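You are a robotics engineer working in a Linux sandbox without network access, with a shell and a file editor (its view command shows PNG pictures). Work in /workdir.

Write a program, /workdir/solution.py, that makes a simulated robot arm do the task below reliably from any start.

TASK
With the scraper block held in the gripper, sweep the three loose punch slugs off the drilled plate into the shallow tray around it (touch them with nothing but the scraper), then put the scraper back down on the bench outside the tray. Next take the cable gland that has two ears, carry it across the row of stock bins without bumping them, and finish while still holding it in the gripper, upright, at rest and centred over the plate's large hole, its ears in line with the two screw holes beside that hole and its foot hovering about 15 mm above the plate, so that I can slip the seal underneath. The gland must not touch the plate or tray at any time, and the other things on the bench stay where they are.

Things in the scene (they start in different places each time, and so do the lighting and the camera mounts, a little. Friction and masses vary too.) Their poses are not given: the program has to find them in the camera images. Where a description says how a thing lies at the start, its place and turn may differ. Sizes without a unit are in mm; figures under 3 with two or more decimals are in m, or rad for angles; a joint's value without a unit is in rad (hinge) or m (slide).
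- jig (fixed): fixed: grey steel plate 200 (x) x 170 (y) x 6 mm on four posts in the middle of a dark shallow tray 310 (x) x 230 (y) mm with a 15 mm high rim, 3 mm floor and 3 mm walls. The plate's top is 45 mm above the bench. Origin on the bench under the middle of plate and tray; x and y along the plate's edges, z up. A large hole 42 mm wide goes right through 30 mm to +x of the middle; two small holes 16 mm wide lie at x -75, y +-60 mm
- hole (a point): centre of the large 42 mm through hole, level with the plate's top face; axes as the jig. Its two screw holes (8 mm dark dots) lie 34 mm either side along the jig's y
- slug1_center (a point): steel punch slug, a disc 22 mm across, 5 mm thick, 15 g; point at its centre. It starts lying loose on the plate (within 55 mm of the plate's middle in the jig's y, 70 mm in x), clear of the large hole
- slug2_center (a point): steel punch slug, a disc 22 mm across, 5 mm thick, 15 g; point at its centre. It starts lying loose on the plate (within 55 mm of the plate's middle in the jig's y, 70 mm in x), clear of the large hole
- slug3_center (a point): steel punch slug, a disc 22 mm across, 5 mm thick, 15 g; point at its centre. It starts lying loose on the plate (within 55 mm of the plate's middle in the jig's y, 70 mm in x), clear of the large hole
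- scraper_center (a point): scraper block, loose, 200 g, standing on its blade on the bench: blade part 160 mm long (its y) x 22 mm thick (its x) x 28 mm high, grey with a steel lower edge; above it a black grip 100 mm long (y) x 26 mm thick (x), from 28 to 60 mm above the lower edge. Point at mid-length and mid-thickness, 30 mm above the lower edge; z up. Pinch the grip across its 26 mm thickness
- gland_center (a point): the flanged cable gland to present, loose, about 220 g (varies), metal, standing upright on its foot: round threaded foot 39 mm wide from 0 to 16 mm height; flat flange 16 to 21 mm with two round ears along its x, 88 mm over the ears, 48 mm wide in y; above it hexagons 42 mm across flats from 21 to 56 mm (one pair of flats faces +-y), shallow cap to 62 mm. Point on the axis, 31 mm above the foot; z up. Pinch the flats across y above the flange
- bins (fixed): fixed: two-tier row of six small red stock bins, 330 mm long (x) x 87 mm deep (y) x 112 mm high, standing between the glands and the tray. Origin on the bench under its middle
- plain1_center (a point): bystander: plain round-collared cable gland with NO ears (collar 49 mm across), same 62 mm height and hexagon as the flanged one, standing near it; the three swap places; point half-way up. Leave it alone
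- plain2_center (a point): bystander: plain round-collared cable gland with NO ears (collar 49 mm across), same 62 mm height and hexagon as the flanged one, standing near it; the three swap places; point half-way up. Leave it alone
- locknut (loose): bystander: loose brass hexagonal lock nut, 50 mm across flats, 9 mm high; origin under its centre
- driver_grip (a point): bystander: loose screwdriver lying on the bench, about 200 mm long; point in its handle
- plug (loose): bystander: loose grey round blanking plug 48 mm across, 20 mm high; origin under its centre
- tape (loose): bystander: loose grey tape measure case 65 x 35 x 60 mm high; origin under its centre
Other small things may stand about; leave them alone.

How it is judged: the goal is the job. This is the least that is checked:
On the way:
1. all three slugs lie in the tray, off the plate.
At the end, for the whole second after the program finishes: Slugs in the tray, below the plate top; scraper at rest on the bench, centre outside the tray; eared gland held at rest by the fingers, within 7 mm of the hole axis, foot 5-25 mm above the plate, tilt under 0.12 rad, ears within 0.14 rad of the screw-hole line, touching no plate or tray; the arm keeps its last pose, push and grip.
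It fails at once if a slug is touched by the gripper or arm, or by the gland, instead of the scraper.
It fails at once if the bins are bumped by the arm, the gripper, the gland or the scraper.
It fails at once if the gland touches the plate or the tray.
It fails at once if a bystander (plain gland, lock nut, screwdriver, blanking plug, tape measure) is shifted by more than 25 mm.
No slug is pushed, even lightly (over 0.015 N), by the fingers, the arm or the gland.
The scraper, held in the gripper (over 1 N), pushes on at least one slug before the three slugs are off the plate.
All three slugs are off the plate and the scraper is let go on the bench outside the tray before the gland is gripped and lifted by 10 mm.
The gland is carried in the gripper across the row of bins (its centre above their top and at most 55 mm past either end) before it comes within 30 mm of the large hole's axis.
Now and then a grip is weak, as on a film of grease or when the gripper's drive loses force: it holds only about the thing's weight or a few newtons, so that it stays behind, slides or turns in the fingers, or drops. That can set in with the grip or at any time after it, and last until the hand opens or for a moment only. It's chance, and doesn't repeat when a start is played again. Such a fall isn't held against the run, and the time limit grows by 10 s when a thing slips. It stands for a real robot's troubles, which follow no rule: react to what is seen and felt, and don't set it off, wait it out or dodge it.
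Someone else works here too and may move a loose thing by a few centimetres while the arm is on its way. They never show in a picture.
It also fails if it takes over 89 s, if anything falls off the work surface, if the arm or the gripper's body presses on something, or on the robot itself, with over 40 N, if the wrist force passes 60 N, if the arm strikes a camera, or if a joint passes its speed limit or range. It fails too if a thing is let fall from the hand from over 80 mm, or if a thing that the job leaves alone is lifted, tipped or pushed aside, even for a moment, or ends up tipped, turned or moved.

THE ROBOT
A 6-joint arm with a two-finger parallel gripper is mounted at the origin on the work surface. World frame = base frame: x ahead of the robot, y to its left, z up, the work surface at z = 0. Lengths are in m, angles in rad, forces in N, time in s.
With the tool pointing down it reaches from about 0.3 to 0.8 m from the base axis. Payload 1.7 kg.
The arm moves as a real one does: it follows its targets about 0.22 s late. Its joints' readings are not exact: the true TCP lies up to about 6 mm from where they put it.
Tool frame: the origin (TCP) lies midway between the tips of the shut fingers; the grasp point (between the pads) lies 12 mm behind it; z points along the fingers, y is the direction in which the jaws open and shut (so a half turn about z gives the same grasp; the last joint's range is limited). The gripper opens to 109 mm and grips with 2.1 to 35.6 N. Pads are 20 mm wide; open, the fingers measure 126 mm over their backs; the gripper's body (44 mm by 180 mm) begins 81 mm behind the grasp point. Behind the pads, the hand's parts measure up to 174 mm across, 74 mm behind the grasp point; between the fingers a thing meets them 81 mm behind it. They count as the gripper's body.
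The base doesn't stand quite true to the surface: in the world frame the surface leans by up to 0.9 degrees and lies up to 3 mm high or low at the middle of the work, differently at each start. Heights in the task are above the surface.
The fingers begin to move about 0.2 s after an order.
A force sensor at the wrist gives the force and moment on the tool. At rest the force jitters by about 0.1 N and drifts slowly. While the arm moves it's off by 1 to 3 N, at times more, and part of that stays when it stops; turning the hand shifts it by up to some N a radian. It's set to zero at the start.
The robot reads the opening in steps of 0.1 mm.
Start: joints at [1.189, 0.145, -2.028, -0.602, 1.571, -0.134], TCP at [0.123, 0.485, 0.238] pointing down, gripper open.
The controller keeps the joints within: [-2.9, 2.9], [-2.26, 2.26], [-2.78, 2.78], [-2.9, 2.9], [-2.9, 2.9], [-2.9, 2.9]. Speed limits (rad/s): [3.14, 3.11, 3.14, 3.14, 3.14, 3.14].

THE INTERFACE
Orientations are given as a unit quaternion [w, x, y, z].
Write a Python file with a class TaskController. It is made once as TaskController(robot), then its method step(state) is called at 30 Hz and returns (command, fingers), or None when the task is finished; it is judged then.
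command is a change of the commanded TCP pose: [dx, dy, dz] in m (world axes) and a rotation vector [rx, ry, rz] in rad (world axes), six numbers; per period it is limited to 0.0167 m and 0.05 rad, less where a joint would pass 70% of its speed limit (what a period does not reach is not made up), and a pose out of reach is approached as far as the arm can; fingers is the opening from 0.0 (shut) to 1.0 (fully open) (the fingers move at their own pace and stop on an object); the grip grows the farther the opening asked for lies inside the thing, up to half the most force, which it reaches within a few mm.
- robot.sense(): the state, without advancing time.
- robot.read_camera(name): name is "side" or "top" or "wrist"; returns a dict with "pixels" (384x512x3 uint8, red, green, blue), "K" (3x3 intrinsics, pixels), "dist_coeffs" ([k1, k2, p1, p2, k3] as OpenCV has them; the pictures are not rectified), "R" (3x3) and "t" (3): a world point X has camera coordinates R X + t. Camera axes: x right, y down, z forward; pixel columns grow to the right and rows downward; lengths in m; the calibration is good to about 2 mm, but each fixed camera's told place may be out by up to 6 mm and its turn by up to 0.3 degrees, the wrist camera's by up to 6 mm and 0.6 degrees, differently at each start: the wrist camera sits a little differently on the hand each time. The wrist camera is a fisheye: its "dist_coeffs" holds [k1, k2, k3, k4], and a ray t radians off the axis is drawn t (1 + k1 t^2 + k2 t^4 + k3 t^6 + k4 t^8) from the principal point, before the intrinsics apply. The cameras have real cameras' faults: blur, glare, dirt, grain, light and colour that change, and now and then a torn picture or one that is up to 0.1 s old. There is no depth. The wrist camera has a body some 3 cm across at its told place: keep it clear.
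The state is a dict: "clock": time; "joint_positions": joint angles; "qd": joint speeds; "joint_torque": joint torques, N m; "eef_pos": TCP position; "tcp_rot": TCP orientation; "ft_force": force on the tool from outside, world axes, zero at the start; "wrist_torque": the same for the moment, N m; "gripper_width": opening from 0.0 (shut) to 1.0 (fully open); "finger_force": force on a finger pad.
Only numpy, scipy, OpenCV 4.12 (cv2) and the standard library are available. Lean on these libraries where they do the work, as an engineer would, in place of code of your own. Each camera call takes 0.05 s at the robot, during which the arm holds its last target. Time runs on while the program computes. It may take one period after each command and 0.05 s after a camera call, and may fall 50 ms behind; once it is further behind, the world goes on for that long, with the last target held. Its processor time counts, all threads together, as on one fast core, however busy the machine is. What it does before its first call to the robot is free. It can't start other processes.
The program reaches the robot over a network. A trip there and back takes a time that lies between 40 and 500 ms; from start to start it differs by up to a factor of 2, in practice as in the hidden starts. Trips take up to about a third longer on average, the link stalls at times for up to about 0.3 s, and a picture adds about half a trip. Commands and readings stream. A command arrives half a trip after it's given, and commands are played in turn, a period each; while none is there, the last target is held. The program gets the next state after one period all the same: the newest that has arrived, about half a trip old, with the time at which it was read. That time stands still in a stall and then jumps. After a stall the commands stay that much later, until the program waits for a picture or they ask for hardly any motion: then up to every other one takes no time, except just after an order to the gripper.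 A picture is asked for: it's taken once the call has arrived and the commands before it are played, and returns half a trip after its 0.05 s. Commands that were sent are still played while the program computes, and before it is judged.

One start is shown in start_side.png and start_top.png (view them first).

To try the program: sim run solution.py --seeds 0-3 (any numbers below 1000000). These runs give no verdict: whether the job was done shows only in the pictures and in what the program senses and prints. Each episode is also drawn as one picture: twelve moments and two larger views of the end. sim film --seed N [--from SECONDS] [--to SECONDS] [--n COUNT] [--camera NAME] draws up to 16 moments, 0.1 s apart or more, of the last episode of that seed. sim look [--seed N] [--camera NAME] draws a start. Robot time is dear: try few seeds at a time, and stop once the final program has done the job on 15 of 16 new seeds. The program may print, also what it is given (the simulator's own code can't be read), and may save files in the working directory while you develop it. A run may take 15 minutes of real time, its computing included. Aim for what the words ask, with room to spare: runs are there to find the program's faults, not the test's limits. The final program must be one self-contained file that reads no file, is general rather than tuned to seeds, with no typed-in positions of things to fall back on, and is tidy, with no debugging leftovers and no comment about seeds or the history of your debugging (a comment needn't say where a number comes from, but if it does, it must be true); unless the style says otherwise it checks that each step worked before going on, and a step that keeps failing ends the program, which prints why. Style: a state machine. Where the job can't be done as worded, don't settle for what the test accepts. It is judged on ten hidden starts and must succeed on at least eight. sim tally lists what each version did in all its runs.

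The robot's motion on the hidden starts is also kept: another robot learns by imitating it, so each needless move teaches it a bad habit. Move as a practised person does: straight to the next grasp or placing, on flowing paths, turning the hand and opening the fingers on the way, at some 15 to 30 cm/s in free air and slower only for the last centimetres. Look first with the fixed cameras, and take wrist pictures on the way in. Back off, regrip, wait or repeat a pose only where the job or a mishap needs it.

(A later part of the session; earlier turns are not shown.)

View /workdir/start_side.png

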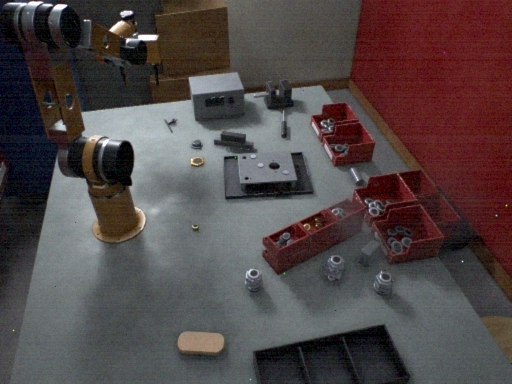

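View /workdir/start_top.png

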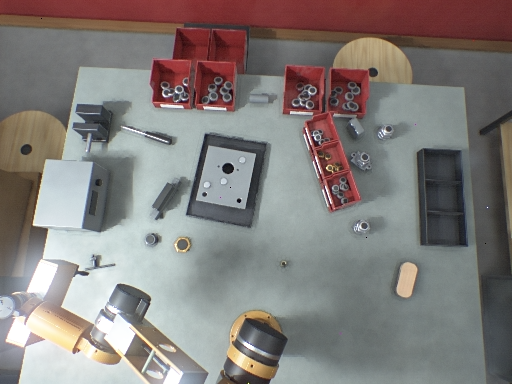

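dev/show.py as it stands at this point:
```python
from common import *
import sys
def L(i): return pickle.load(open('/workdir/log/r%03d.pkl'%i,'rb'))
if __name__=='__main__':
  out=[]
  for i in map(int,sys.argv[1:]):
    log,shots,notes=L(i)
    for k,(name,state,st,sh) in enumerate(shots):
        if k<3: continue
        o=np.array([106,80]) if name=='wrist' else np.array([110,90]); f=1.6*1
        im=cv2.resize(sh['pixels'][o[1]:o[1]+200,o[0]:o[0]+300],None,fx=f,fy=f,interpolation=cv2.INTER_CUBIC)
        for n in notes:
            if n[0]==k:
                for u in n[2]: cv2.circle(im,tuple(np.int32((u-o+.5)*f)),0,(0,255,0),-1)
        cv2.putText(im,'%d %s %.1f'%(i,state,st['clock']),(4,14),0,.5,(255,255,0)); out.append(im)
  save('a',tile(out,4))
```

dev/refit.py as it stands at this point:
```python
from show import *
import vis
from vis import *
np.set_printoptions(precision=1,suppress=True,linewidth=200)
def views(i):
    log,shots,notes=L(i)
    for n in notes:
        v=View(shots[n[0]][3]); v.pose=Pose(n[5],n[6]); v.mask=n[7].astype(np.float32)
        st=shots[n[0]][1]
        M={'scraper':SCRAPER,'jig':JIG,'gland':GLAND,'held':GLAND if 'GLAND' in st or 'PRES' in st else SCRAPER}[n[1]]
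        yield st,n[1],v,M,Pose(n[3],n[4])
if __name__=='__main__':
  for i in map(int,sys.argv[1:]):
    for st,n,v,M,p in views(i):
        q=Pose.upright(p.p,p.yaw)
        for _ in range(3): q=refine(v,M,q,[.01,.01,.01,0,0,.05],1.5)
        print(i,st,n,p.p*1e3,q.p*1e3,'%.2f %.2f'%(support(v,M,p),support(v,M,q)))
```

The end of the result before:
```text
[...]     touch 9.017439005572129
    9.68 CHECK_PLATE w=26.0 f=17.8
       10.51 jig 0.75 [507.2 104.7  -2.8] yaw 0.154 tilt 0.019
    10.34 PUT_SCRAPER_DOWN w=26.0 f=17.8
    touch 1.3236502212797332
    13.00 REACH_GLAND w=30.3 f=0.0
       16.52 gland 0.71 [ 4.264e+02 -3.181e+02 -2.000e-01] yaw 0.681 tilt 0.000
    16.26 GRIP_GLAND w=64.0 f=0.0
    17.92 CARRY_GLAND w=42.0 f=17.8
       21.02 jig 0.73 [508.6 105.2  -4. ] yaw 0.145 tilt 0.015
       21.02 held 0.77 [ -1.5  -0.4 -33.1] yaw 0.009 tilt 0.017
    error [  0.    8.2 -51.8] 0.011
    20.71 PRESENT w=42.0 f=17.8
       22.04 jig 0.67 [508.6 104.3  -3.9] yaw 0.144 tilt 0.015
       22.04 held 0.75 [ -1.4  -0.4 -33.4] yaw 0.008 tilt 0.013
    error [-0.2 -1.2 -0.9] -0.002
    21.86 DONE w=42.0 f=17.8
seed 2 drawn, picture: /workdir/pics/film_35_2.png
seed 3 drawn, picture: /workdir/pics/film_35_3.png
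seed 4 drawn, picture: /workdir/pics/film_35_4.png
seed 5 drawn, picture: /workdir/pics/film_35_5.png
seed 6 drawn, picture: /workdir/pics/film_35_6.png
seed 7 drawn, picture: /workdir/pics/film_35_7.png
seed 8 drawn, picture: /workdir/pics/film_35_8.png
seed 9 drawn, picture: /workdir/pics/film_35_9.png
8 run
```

```bash
cd /workdir/dev; python3 -c "
from show import *
np.set_printoptions(precision=3,suppress=True,linewidth=200)
out=[]
for i in (2,3,6):
  log,shots,notes=L(i); print(i)
  k=[j for j,l in enumerate(log) if l[0]['gripper_width']<.1][0]
  for st,T,o,s in log[k-30:k+2]: print(round(st['clock'],2),st['eef_pos'],'%.1f %.1f'%(st['gripper_width']*109,st['finger_force']),st['ft_force'].round(1),st['wrist_torque'])
  for n,s,st,sh in shots[-5:-2]: out.append(cv2.resize(sh['pixels'][70:330,100:420],None,fx=2,fy=2,interpolation=cv2.INTER_CUBIC))
save('a',tile(out,3))
"
```

View /workdir/pics/a.png

```text
2
20.14 [ 0.392 -0.349  0.05 ] 64.0 0.0 [ 0.4 -0.   0.1] [ 0.011 -0.022 -0.012]
20.18 [ 0.392 -0.349  0.046] 64.0 0.0 [-0.1  0.2  0.1] [ 0.014  0.    -0.009]
20.21 [ 0.392 -0.349  0.044] 64.0 0.0 [-0.   0.4 -0.5] [ 0.015 -0.007 -0.012]
20.24 [ 0.392 -0.349  0.041] 64.0 0.0 [ 0.1 -0.4 -0.6] [ 0.01  -0.006 -0.01 ]
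20.28 [ 0.392 -0.349  0.039] 64.0 0.0 [-0.3 -0.6 -0.9] [ 0.013 -0.007 -0.01 ]
20.31 [ 0.391 -0.349  0.038] 64.0 0.0 [ 0.1 -0.9  0.2] [ 0.013 -0.002 -0.01 ]
20.34 [ 0.391 -0.349  0.037] 64.0 0.0 [-0.  -1.3 -0.3] [ 0.005 -0.013 -0.001]
20.38 [ 0.391 -0.349  0.036] 63.3 0.0 [-0.1 -0.6 -0.7] [ 0.029 -0.007 -0.011]
20.42 [ 0.391 -0.349  0.035] 59.7 0.0 [-0.6 -0.7  0. ] [ 0.013 -0.012 -0.014]
20.45 [ 0.391 -0.349  0.035] 55.5 0.0 [-0.4 -0.6  0.2] [ 0.014 -0.01  -0.019]
20.48 [ 0.391 -0.349  0.035] 51.9 0.0 [-0.1 -0.5  0.2] [ 0.016 -0.011 -0.015]
20.52 [ 0.391 -0.349  0.034] 45.7 0.0 [-0.6 -0.7 -0.1] [ 0.013 -0.019 -0.017]
20.55 [ 0.392 -0.349  0.034] 41.9 17.8 [ 0.2 -0.3 -0.3] [ 0.127 -0.054  0.004]
20.57 [ 0.392 -0.349  0.034] 41.9 17.8 [-0.9  0.1  2.1] [ 0.183  0.158 -0.019]
20.62 [ 0.392 -0.349  0.034] 41.9 17.8 [-0.8  0.3  3.7] [ 0.227  0.205 -0.015]
20.64 [ 0.392 -0.35   0.034] 41.9 17.8 [-1.   0.4  4.4] [ 0.257  0.24  -0.016]
20.68 [ 0.392 -0.35   0.034] 42.0 17.8 [-1.1  0.6  5.1] [ 0.288  0.256 -0.013]
20.71 [ 0.392 -0.35   0.034] 42.0 17.8 [-1.   0.5  5.6] [ 0.324  0.264 -0.006]
20.74 [ 0.392 -0.35   0.034] 42.0 13.3 [-0.6 -0.1  1.7] [ 0.109  0.104 -0.014]
20.78 [ 0.392 -0.35   0.034] 42.0 7.1 [-0.4 -0.5  0.6] [ 0.038  0.04  -0.017]
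20.82 [ 0.392 -0.349  0.034] 42.0 6.5 [-0.5 -0.4  0.4] [ 0.025  0.007 -0.01 ]
20.84 [ 0.391 -0.349  0.034] 42.0 6.3 [-0.3 -1.  -0.5] [ 0.003 -0.005 -0.003]
20.88 [ 0.391 -0.349  0.034] 42.0 6.3 [-0.3 -1.  -0.9] [-0.009 -0.028 -0.009]
20.91 [ 0.391 -0.348  0.035] 42.0 6.3 [-0.8 -0.8 -0.9] [ 0.007 -0.023 -0.009]
20.95 [ 0.39  -0.348  0.038] 42.0 6.3 [ 0.1 -1.3 -1.2] [-0.002 -0.025 -0.012]
20.98 [ 0.39  -0.348  0.041] 42.0 6.3 [ 0.5 -0.9 -1.1] [-0.003 -0.031 -0.002]
21.02 [ 0.39  -0.348  0.045] 41.9 6.3 [ 0.5  0.9 -0.3] [ 0.036  0.036 -0.009]
21.04 [ 0.39  -0.348  0.049] 37.3 0.0 [-0.5  1.   1.1] [ 0.025 -0.022 -0.014]
21.07 [ 0.39  -0.348  0.053] 29.5 0.0 [-0.4  0.2  0.2] [ 0.006 -0.002 -0.003]
21.11 [ 0.39  -0.348  0.06 ] 16.4 0.0 [-0.8 -0.3  0.5] [ 0.002 -0.025 -0.021]
21.13 [ 0.39  -0.347  0.064] 9.7 0.0 [-1.1 -1.6 -0.8] [ 0.023 -0.013 -0.017]
21.18 [ 0.389 -0.347  0.072] 4.1 0.0 [-1.4 -0.1 -0.6] [ 0.034 -0.005 -0.019]
3
4.56 [0.597 0.298 0.033] 74.4 0.0 [ 3.  -0.7 -0.6] [-0.024 -0.095 -0.005]
4.6 [0.597 0.298 0.032] 70.6 0.0 [ 3.  -1.2 -0.3] [-0.034 -0.091 -0.006]
4.63 [0.597 0.298 0.032] 66.4 0.0 [ 3.4 -1.2  0.2] [-0.045 -0.099 -0.013]
4.66 [0.597 0.298 0.032] 62.9 0.0 [ 3.7 -1.2 -0.1] [-0.039 -0.092 -0.009]
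4.7 [0.597 0.298 0.032] 56.7 0.0 [ 3.4 -1.5  0.1] [-0.035 -0.107 -0.016]
4.73 [0.597 0.298 0.032] 51.5 0.0 [ 3.2 -1.1  0.2] [-0.027 -0.089 -0.008]
4.77 [0.597 0.298 0.032] 46.3 0.0 [ 3.1 -1.5  0.3] [-0.034 -0.098 -0.011]
4.8 [0.597 0.298 0.032] 41.2 0.0 [ 3.  -1.5  0.2] [-0.036 -0.098 -0.012]
4.83 [0.597 0.298 0.032] 36.0 0.0 [ 3.3 -1.3  0.2] [-0.032 -0.094 -0.017]
4.87 [0.597 0.298 0.031] 30.7 0.0 [ 3.4 -1.   0.2] [-0.031 -0.114 -0.011]
4.9 [0.597 0.298 0.031] 26.0 17.7 [ 1.7 -2.3  1.7] [-0.212  0.266 -0.067]
4.93 [0.597 0.298 0.031] 26.0 17.8 [ 2.7 -1.6  1.6] [-0.158  0.031 -0.003]
4.97 [0.597 0.298 0.031] 26.0 17.8 [ 2.4 -1.5  1.5] [-0.155  0.078 -0.015]
4.99 [0.597 0.298 0.031] 26.0 17.8 [ 2.5 -1.4  1.9] [-0.136  0.1   -0.014]
5.03 [0.597 0.298 0.031] 26.0 17.8 [ 2.2 -1.6  2.1] [-0.144  0.113 -0.013]
5.07 [0.597 0.298 0.031] 26.0 17.8 [ 2.1 -1.4  2.3] [-0.164  0.126 -0.008]
5.1 [0.597 0.298 0.031] 26.0 13.8 [ 3.4 -0.8  1.2] [-0.025 -0.127  0.01 ]
5.13 [0.597 0.298 0.031] 26.0 11.5 [ 3.4 -1.1  1.3] [-0.03  -0.106  0.01 ]
5.17 [0.597 0.298 0.031] 26.0 11.0 [ 3.4 -1.2  0.9] [-0.035 -0.111  0.005]
5.2 [0.597 0.298 0.031] 26.0 10.8 [ 3.4 -1.1  1.1] [-0.024 -0.134  0.024]
5.23 [0.597 0.298 0.031] 26.0 10.8 [ 3.4 -1.3  0.8] [-0.038 -0.127  0.013]
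5.27 [0.597 0.298 0.032] 26.0 10.8 [ 3.3 -1.4 -1.6] [-0.043 -0.072 -0.002]
5.3 [0.597 0.298 0.032] 26.0 10.8 [ 3.6 -0.5 -1.1] [ 0.037 -0.181 -0.002]
5.33 [0.596 0.298 0.033] 26.0 10.8 [ 3.5 -1.7 -1.9] [ 0.008 -0.129 -0.001]
5.37 [0.596 0.297 0.036] 26.0 10.8 [ 2.  -0.5 -2. ] [ 0.007 -0.119 -0.01 ]
5.4 [0.596 0.297 0.039] 26.0 10.8 [ 2.7 -1.3 -2.3] [ 0.007 -0.126 -0.007]
5.43 [0.596 0.297 0.043] 26.0 10.8 [ 2.3 -1.  -2.8] [ 0.012 -0.133 -0.015]
5.47 [0.596 0.297 0.049] 25.9 10.8 [ 2.3 -1.7 -2.4] [ 0.001 -0.131 -0.007]
5.5 [0.596 0.297 0.054] 25.6 10.7 [ 3.5 -1.  -2. ] [ 0.004 -0.131 -0.015]
5.53 [0.596 0.297 0.061] 16.3 0.0 [ 3.4 -1.2 -1.8] [-0.036 -0.102 -0.01 ]
5.57 [0.596 0.297 0.067] 8.1 0.0 [ 3.9 -0.4  0.8] [-0.035 -0.099 -0.009]
5.6 [0.596 0.297 0.074] 4.1 0.0 [ 4.  -0.1  0.2] [ 0.008 -0.068 -0.002]
6
4.28 [0.507 0.304 0.04 ] 75.1 0.0 [ 1.2  0.1 -0.3] [-0.014 -0.03   0.022]
4.32 [0.507 0.304 0.039] 73.2 0.0 [ 0.9 -0.7  0.2] [-0.012 -0.021  0.03 ]
4.35 [0.507 0.304 0.039] 69.6 0.0 [ 0.9 -0.1  0.1] [-0.018 -0.033  0.03 ]
4.38 [0.507 0.304 0.039] 65.3 0.0 [ 1.  -0.5  0.2] [-0.007 -0.03   0.024]
4.42 [0.507 0.304 0.039] 60.4 0.0 [ 0.8 -0.5 -0.1] [-0.022 -0.033  0.031]
4.45 [0.507 0.304 0.038] 55.5 0.0 [ 1.  -0.3 -0.1] [-0.012 -0.03   0.028]
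4.47 [0.507 0.304 0.038] 51.5 0.0 [ 1.1 -0.8 -0. ] [-0.021 -0.016  0.007]
4.52 [0.507 0.304 0.038] 45.1 0.0 [ 0.8 -1.  -0.1] [-0.032 -0.024  0.027]
4.54 [0.507 0.304 0.038] 41.2 0.0 [ 0.9 -0.8  0.2] [-0.029 -0.037  0.025]
4.58 [0.507 0.304 0.038] 36.0 0.0 [ 1.1 -1.   0. ] [-0.015 -0.031  0.025]
4.62 [0.507 0.304 0.038] 29.5 0.0 [ 0.9 -0.9  0.2] [-0.017 -0.019  0.026]
4.63 [0.507 0.304 0.038] 26.7 1.1 [-0.3 -1.7  1.4] [-0.005  0.28   0.036]
4.68 [0.507 0.304 0.038] 26.1 17.6 [ 0.1 -1.6  1.7] [-0.087  0.095  0.024]
4.72 [0.507 0.304 0.038] 26.1 17.6 [ 0.4 -1.4  2.5] [-0.106  0.122  0.03 ]
4.74 [0.507 0.304 0.038] 26.1 17.6 [ 0.2 -1.5  2.8] [-0.099  0.129  0.028]
4.78 [0.507 0.304 0.038] 26.1 17.6 [ 0.2 -1.6  3.3] [-0.109  0.138  0.018]
4.82 [0.507 0.304 0.038] 26.1 17.6 [ 0.3 -1.4  3.4] [-0.128  0.156  0.027]
4.84 [0.507 0.304 0.038] 26.0 15.3 [ 3.  -3.6  0.9] [-0.381 -0.305 -0.122]
4.88 [0.507 0.304 0.038] 26.0 11.8 [ 0.8 -0.3 -0.1] [ 0.049 -0.     0.028]
4.92 [0.507 0.304 0.038] 26.0 11.3 [ 0.8 -0.6 -0.2] [0.033 0.014 0.018]
4.95 [0.507 0.304 0.038] 26.0 11.2 [ 0.9 -0.4 -0.3] [ 0.023 -0.001  0.032]
4.98 [0.507 0.304 0.038] 26.0 11.2 [ 1.4 -0.7 -1.5] [-0.006 -0.097  0.02 ]
5.02 [0.507 0.304 0.038] 26.0 11.2 [ 1.2 -0.1 -1.2] [-0.006 -0.042  0.027]
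5.05 [0.506 0.304 0.039] 26.0 11.2 [ 0.8 -0.8 -1.5] [-0.002 -0.027  0.017]
5.08 [0.506 0.304 0.042] 26.0 11.2 [ 1.6 -1.2 -2.2] [-0.032 -0.031  0.027]
5.12 [0.506 0.304 0.045] 26.0 11.2 [ 2.5 -1.3 -2.4] [-0.035 -0.043  0.034]
5.14 [0.506 0.304 0.048] 26.0 11.2 [ 1.5 -1.  -2.7] [-0.035 -0.033  0.014]
5.18 [0.505 0.304 0.054] 25.9 11.2 [ 0.3 -1.8 -2.4] [-0.024 -0.048  0.014]
5.22 [0.505 0.304 0.06 ] 21.6 0.0 [-0.1 -0.5 -1.6] [-0.013 -0.032  0.021]
5.24 [0.505 0.303 0.064] 13.7 0.0 [ 0.4 -1.2 -1. ] [-0.008 -0.028  0.014]
5.28 [0.505 0.303 0.071] 5.7 0.0 [ 1.2  0.6 -0.8] [ 0.019 -0.028  0.02 ]
5.31 [0.505 0.303 0.076] 3.3 0.0 [ 1.3  0.1 -1.3] [ 0.021 -0.015  0.02 ]
```

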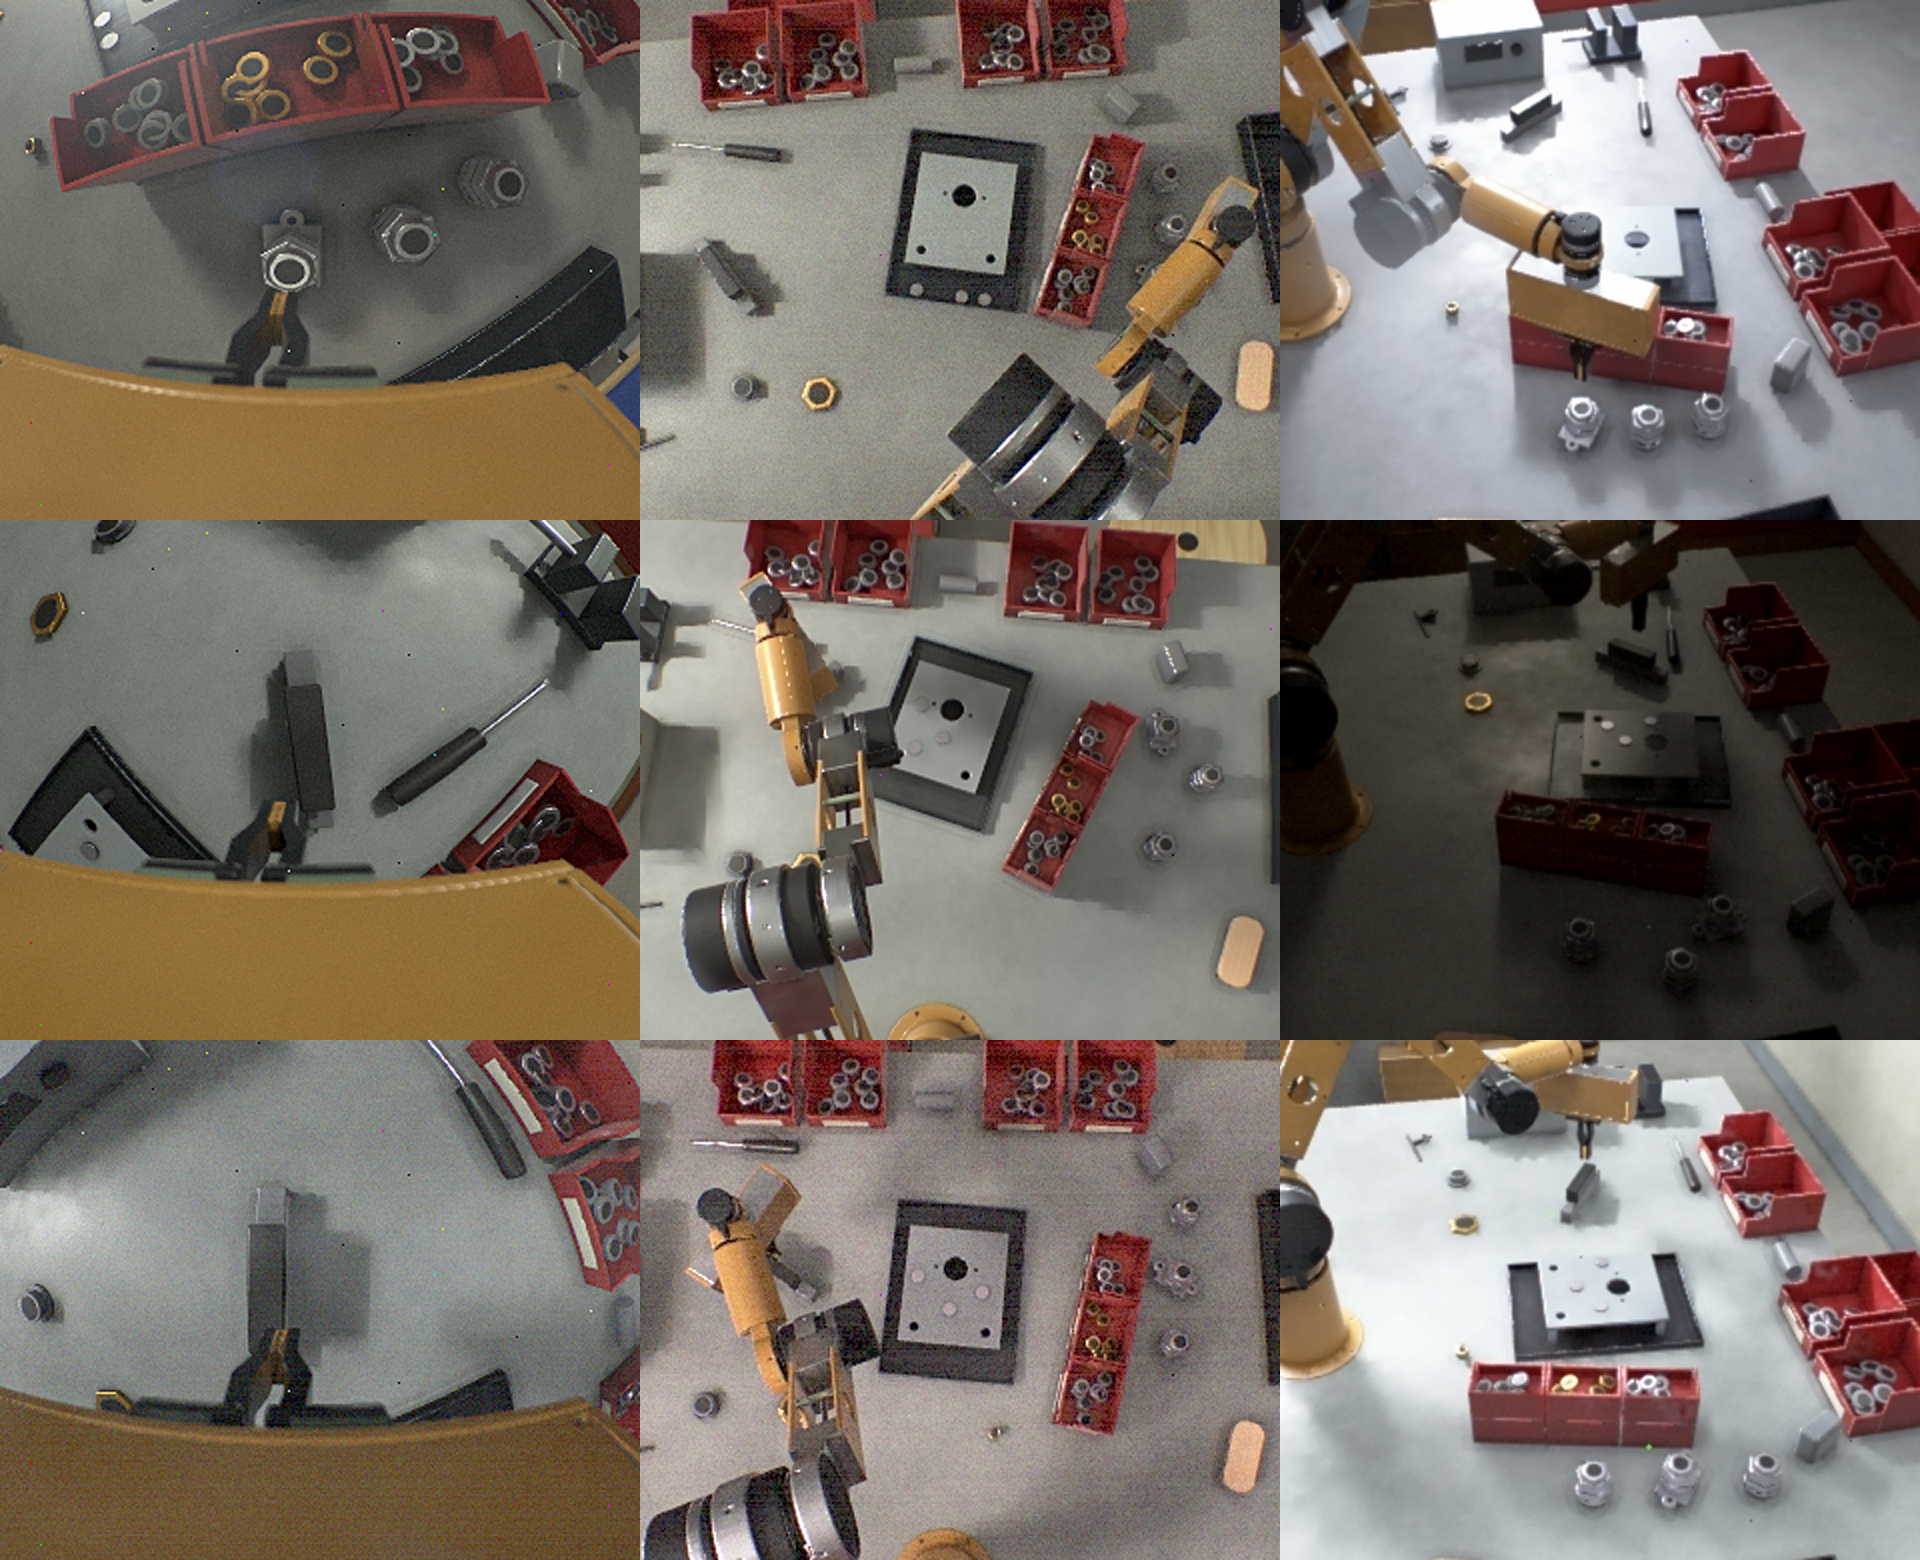

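```bash
cd /workdir/dev; cat > t6.py <<'E'
from refit import *
for i,tm in ((2,2.4),(5,2.2),(8,2.1),(9,2.6)):
    log,shots,notes=L(i); t=[l[0]['clock'] for l in log]; P=np.array([l[0]['eef_pos'] for l in log])
    p=np.array([np.interp(tm,t,c) for c in P.T]); print(i,(p-notes[0][3]-[0,0,.03])*1e3,np.linalg.norm(p-notes[0][3]-[0,0,.03]))
out=[]
for i in range(10):
    log,shots,notes=L(i); ff=np.array([l[0]['finger_force'] for l in log if l[3] in('CARRY_SCRAPER','SWEEP','CHECK_PLATE','CARRY_GLAND','PRESENT')]); print(i,ff.min(),ff.max())
    for st,n,v,M,p in views(i):
        if n=='jig' and st!='PRESENT':
            g=np.stack(np.meshgrid(np.arange(-.16,.12,.0008),np.arange(.1,-.1,-.0008)),-1); X=np.dstack([g,g[...,0]*0+.049])
            im=sample(v.pixels*(.6+.4*v.mask[...,None]),v.project(p(X))); out.append(np.clip(im/np.percentile(im,95)*220,0,255).astype(np.uint8))
    if log[-1][3]=='DONE' and i>1:
        v=View(shots[-2][3]); jp=Pose(notes[-2][3],notes[-2][4]); j=find_near(v,JIG,Pose.upright(jp.p,jp.yaw),.025,.05,FLAT,.002)
        g=find_near(v,GLAND,Pose.upright(j.pose(HOLE)+.015*UP,jp.yaw+np.pi/2),.012,.3,FLAT,.001); print('   side check',round(j.score,2),round(g.score,2),(g.pose.p-j.pose(HOLE))*1e3,round(wrap(g.pose.yaw-j.pose.yaw-np.pi/2),3))
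save('a',tile(out,5))
E
python3 t6.py
```

View /workdir/pics/a.png

View /workdir/pics/film_35_8.png

```text
2 [-71.8  28.3 167.2] 0.1841193255435524
5 [-173.7   76.   181.6] 0.2625097756317715
8 [-34.7  -5.9 155.7] 0.15963551449923913
9 [-22.9  18.9 143.1] 0.14619077390669377
0 17.766277492046356 17.77794510126114
1 17.694335281848907 17.804642915725708
2 0.0 18.594056367874146
3 0.0 17.770037055015564
4 17.70454466342926 17.80163884162903
   side check 0.57 0.35 [ 0.6 -0.5 15. ] -0.138
5 17.66251266002655 17.799515426158905
   side check 0.6 0.51 [ 1.2  0.9 15. ] -0.049
6 0.0 17.619912028312683
7 17.671433687210083 17.826261520385742
   side check 0.67 0.56 [ 0.1 -3.4 15. ] -0.062
8 17.50076472759247 17.81302034854889
   side check 0.65 0.4 [ 1.  -0.2 15. ] -0.044
9 17.67023116350174 18.547265231609344
   side check 0.54 0.3 [-1.5  2.1 15. ] -0.143
```

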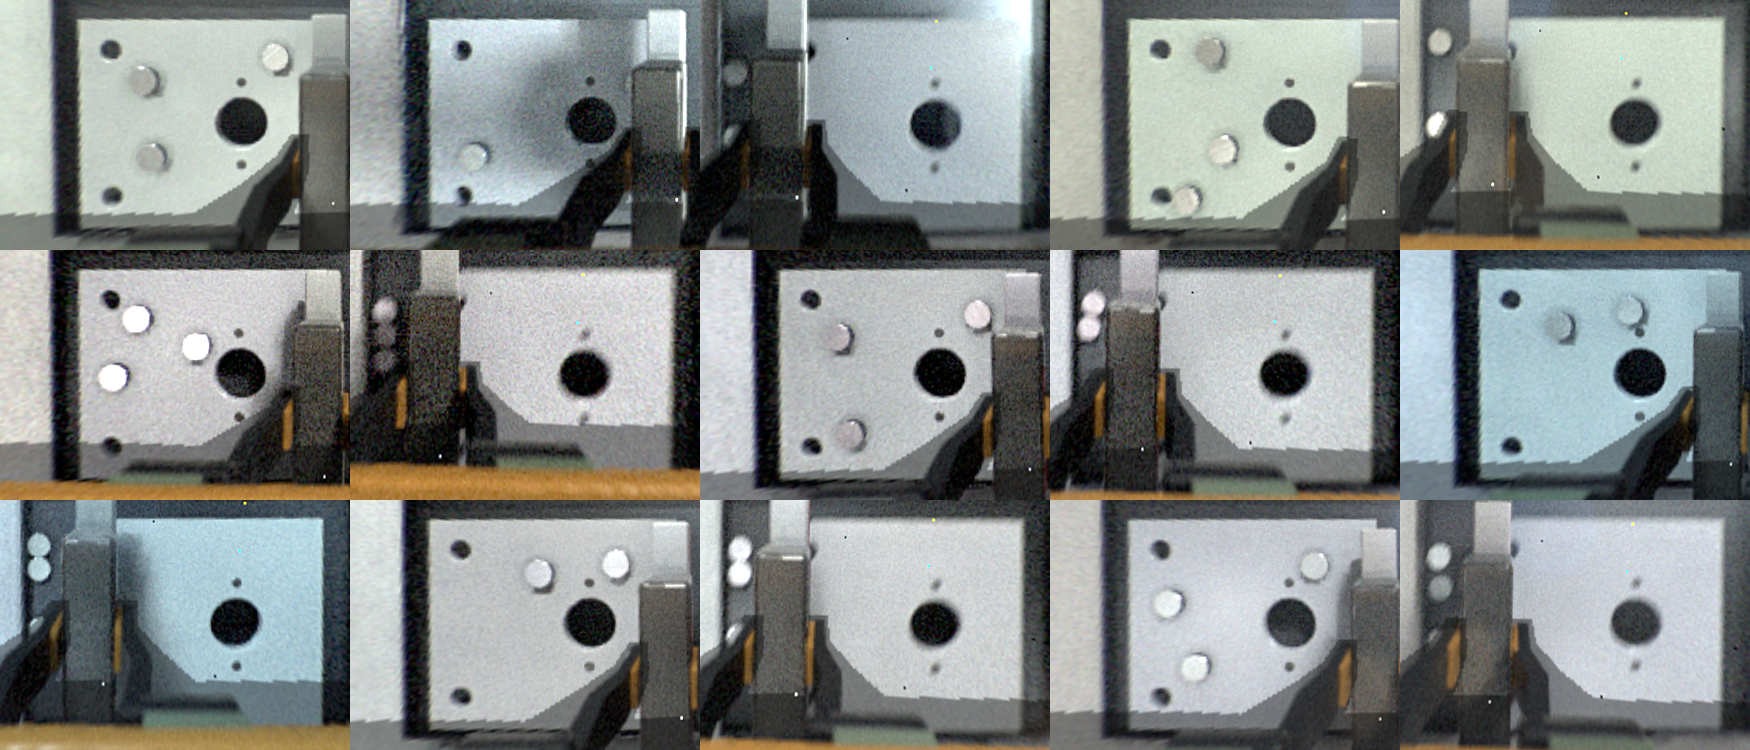

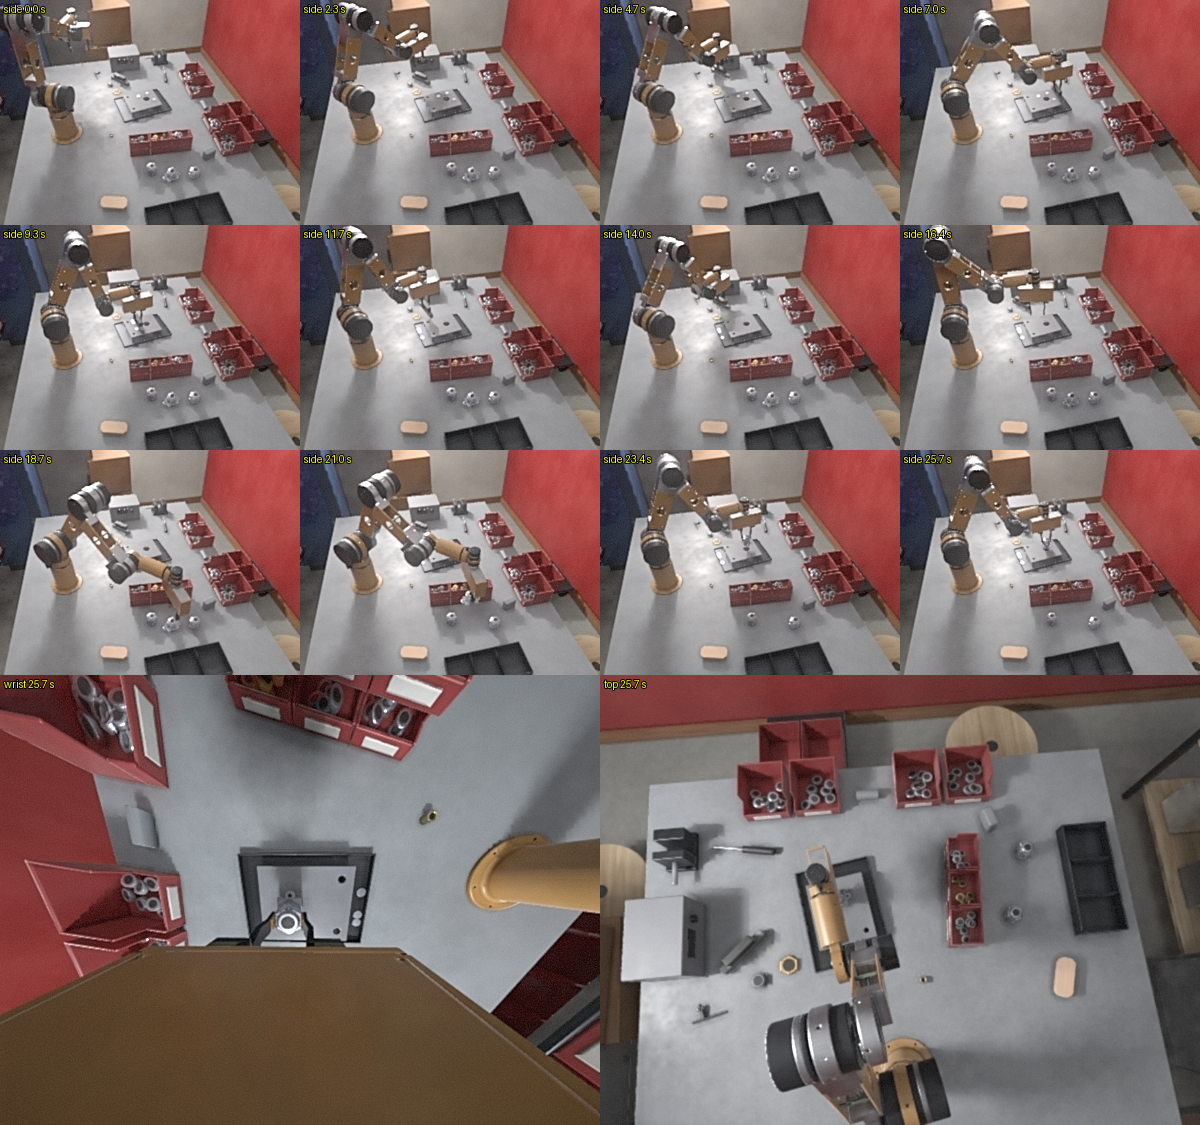

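```bash
cd /workdir/dev; cat > t7.py <<'E'
from refit import *
def slugs(view,jig,sig=1.3,k=3.0,least=.004):
    res=.001; g=np.moveaxis(np.mgrid[-105:106,-90:91,48:49][...,0],0,-1)*res
    px=view.project(jig(g)); im=sample(view.channel('grey')[0],px); ok=sample(view.mask,px)>.99
    x,y=g[...,0],g[...,1]
    plate=(abs(x)<.095)&(abs(y)<.080)
    for cx,cy,r in ((.03,0,.027),(-.075,.06,.013),(-.075,-.06,.013),(.03,.034,.008),(.03,-.034,.008)): plate&=np.hypot(x-cx,y-cy)>r
    ok&=plate
    im=cv2.GaussianBlur(im,(0,0),sig); gx,gy=np.gradient(im); m=np.hypot(gx,gy); fl=max(k*np.median(m[ok]),least*np.median(im[ok]))
    w=ok/(m*m+fl*fl)
    a,b=np.mgrid[-14:15,-14:15]; r=np.hypot(a,b)+1e-9; ring=np.exp(-.5*((r-11)/1.2)**2); ring/=ring.sum()
    s=cv2.filter2D((gx*gx-gy*gy)*w,-1,ring*(a*a-b*b)/r**2,borderType=0)+cv2.filter2D(2*gx*gy*w,-1,ring*2*a*b/r**2,borderType=0)
    o=[]
    for _ in range(5):
        i,j=np.unravel_index(s.argmax(),s.shape); o.append('%.2f(%d,%d)'%(s[i,j],i-105,j-90)); cv2.circle(s,(int(j),int(i)),19,0,-1)
    return ' '.join(o)
for i in range(10):
    for st,n,v,M,p in views(i):
        if n=='jig' and st!='PRESENT': print(i,st[:5],slugs(v,p))
for i in range(24):
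    d=load(i); top,side=View(d['top']),View(d['side']); j=find_jig(top).pose; js=find_near(side,JIG,j,.025,.05,FLAT,.003)
    print(i,slugs(side,js.pose,1.0),' | ',slugs(top,j,1.0))
E
python3 t7.py
```

```text
0 CARRY 0.72(59,55) 0.55(-43,-26) 0.45(-49,36) 0.32(89,32) 0.31(-71,-57)
1 CARRY 0.34(-63,-28) 0.21(90,64) 0.21(-72,-57) 0.20(80,40) 0.15(66,58)
1 CHECK 0.20(-92,12) 0.19(-93,40) 0.19(-91,74) 0.16(-71,-7) 0.16(-93,-7)
2 CARRY 0.55(-36,59) 0.52(-49,-57) 0.52(-24,-19) 0.29(88,18) 0.23(-72,-58)
2 CHECK 0.23(-83,37) 0.22(-89,59) 0.18(-87,81) 0.16(-67,19) 0.15(-88,-32)
4 CARRY 0.89(-71,-2) 0.87(-53,45) 0.85(-4,23) 0.23(85,50) 0.20(79,29)
4 CHECK 0.24(-83,40) 0.19(-90,-18) 0.18(-61,23) 0.17(-83,18) 0.12(103,-28)
5 CARRY 0.74(61,49) 0.46(-44,-47) 0.41(-53,32) 0.32(86,39) 0.24(82,18)
5 CHECK 0.20(-85,59) 0.19(-88,37) 0.19(-62,17) 0.15(-84,15) 0.13(-88,79)
7 CARRY 0.52(20,52) 0.51(-36,39) 0.29(84,22) 0.26(-72,-57) 0.23(74,50)
7 CHECK 0.26(-57,30) 0.25(-59,60) 0.17(-84,5) 0.15(-83,34) 0.13(-84,78)
8 CARRY 0.83(52,50) 0.77(-10,42) 0.31(80,26) 0.25(-72,-58) 0.21(72,69)
8 CHECK 0.21(-90,40) 0.20(-88,61) 0.19(-87,81) 0.15(83,68) 0.12(-90,-7)
9 CARRY 0.71(-67,17) 0.67(51,48) 0.65(-46,-34) 0.24(87,41) 0.23(-72,-58)
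9 CHECK 0.21(-81,39) 0.17(-83,7) 0.17(-97,-36) 0.16(-60,18) 0.14(-62,-5)
0 0.94(-40,-21) 0.94(-46,43) 0.83(59,61) 0.39(-42,23) 0.38(-75,54)  |  0.56(-37,-23) 0.48(59,61) 0.44(-42,39) 0.23(-78,-59) 0.21(31,-37)
1 0.62(-22,-14) 0.61(-51,-55) 0.39(-76,-65) 0.37(-73,55) 0.35(-30,66)  |  0.46(-35,56) 0.30(-26,-23) 0.21(-51,-55) 0.16(-78,-58) 0.12(-78,61)
2 0.82(-68,-31) 0.77(62,25) 0.58(54,-45) 0.51(43,-61) 0.41(-77,54)  |  0.97(72,33) 0.96(52,-51) 0.93(-61,-26) 0.24(33,-58) 0.22(30,32)
3 0.98(-40,-43) 0.98(-49,34) 0.95(64,53) 0.41(-77,54) 0.39(-44,-63)  |  0.52(67,52) 0.50(-45,32) 0.44(-36,-43) 0.24(-78,-58) 0.21(-78,62)
4 0.47(-69,-10) 0.46(-54,38) 0.37(-75,-66) 0.32(-5,17) 0.28(-76,55)  |  0.96(-1,25) 0.95(-48,48) 0.92(-67,0) 0.22(31,-33) 0.20(-72,-62)
5 0.61(25,61) 0.60(76,-13) 0.54(-31,28) 0.51(74,-32) 0.46(-32,48)  |  0.56(29,55) 0.50(79,-16) 0.42(-29,46) 0.24(-61,36) 0.24(-79,60)
6 0.83(-41,10) 0.78(-8,-44) 0.49(10,52) 0.36(-43,-9) 0.36(-76,55)  |  0.67(11,63) 0.67(-40,4) 0.67(-7,-48) 0.13(-27,-21) 0.12(-19,-64)
7 0.96(-25,2) 0.96(-58,41) 0.93(20,56) 0.34(-76,54) 0.32(-75,-65)  |  0.68(19,51) 0.62(-55,42) 0.51(-19,-1) 0.23(-71,58) 0.22(-73,-57)
8 0.89(72,-22) 0.81(54,54) 0.63(-7,47) 0.41(-76,54) 0.39(-11,24)  |  0.91(-7,43) 0.85(54,50) 0.77(71,-25) 0.20(-13,24) 0.17(-77,62)
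9 0.70(-63,23) 0.41(-77,54) 0.39(-44,-28) 0.39(-76,-65) 0.24(20,-17)  |  0.71(-63,19) 0.66(-42,-33) 0.64(54,49) 0.16(-43,26) 0.15(-5,-14)
10 0.97(-65,-11) 0.95(-20,19) 0.69(68,60) 0.36(-76,54) 0.35(-75,-65)  |  0.60(-63,-10) 0.51(-18,19) 0.46(71,60) 0.20(29,-32) 0.20(-73,63)
11 0.58(-52,2) 0.47(-74,52) 0.43(-74,-67) 0.20(39,-17) 0.19(-83,69)  |  0.91(65,44) 0.85(53,-48) 0.79(-51,-1) 0.26(65,-29) 0.19(32,33)
12 0.69(61,43) 0.58(-51,-48) 0.54(-57,1) 0.46(-75,51) 0.40(-75,-66)  |  0.97(62,38) 0.96(-53,14) 0.92(-49,-37) 0.21(32,33) 0.19(17,-15)
13 0.98(6,-36) 0.97(-14,33) 0.61(-65,52) 0.32(-74,-65) 0.21(82,67)  |  0.77(-15,31) 0.48(-66,50) 0.44(7,-39) 0.12(-16,-23) 0.11(32,32)
14 0.40(-77,54) 0.35(-77,-65) 0.24(-72,20) 0.24(-82,0) 0.22(20,-16)  |  0.81(-73,15) 0.77(-7,-37) 0.71(17,39) 0.18(20,-16) 0.16(-77,63)
15 0.92(33,57) 0.87(-26,-39) 0.84(-27,62) 0.36(31,33) 0.33(-74,-65)  |  0.99(-25,-43) 0.98(-26,57) 0.94(34,53) 0.22(-73,57) 0.19(-78,-65)
16 0.77(7,-42) 0.53(-62,-13) 0.47(-4,17) 0.43(-75,53) 0.43(1,36)  |  0.75(1,28) 0.60(-59,-2) 0.57(7,-48) 0.18(-2,49) 0.11(-85,7)
17 0.79(-24,-25) 0.44(-74,-33) 0.43(-54,54) 0.42(-76,-66) 0.32(-77,56)  |  0.95(-23,-20) 0.81(-72,-29) 0.69(-52,60) 0.23(-78,59) 0.19(30,-32)
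18 0.31(-75,-65) 0.21(-74,56) 0.06(-48,-6) 0.06(-76,-87) 0.05(-57,-78)  |  0.57(-56,37) 0.47(-10,-13) 0.46(-63,-51) 0.26(-66,19) 0.21(-77,42)
19 0.83(58,67) 0.62(-7,-51) 0.44(-28,6) 0.43(-75,53) 0.43(-75,-67)  |  0.82(-28,3) 0.59(-10,-56) 0.52(59,65) 0.24(-44,-50) 0.21(83,69)
20 0.98(-43,-19) 0.97(-42,34) 0.97(-2,-54) 0.43(-76,53) 0.35(-78,-64)  |  0.78(-42,32) 0.74(-42,-22) 0.74(-1,-57) 0.17(-78,62) 0.15(-78,-59)
21 0.93(72,-37) 0.89(49,51) 0.47(-23,30) 0.33(-73,-64) 0.32(-75,55)  |  0.78(-23,27) 0.60(77,-42) 0.60(51,48) 0.23(-78,-58) 0.23(-78,62)
22 0.76(-7,49) 0.67(-1,-50) 0.35(-71,19) 0.32(-76,-65) 0.30(-76,55)  |  0.67(-72,26) 0.48(1,-41) 0.40(-4,57) 0.16(28,-33) 0.15(-18,42)
23 0.91(27,-54) 0.91(38,55) 0.90(-20,37) 0.44(-75,53) 0.35(-75,-65)  |  0.94(28,-58) 0.89(-20,33) 0.87(40,50) 0.26(-79,-59) 0.23(-78,62)
```

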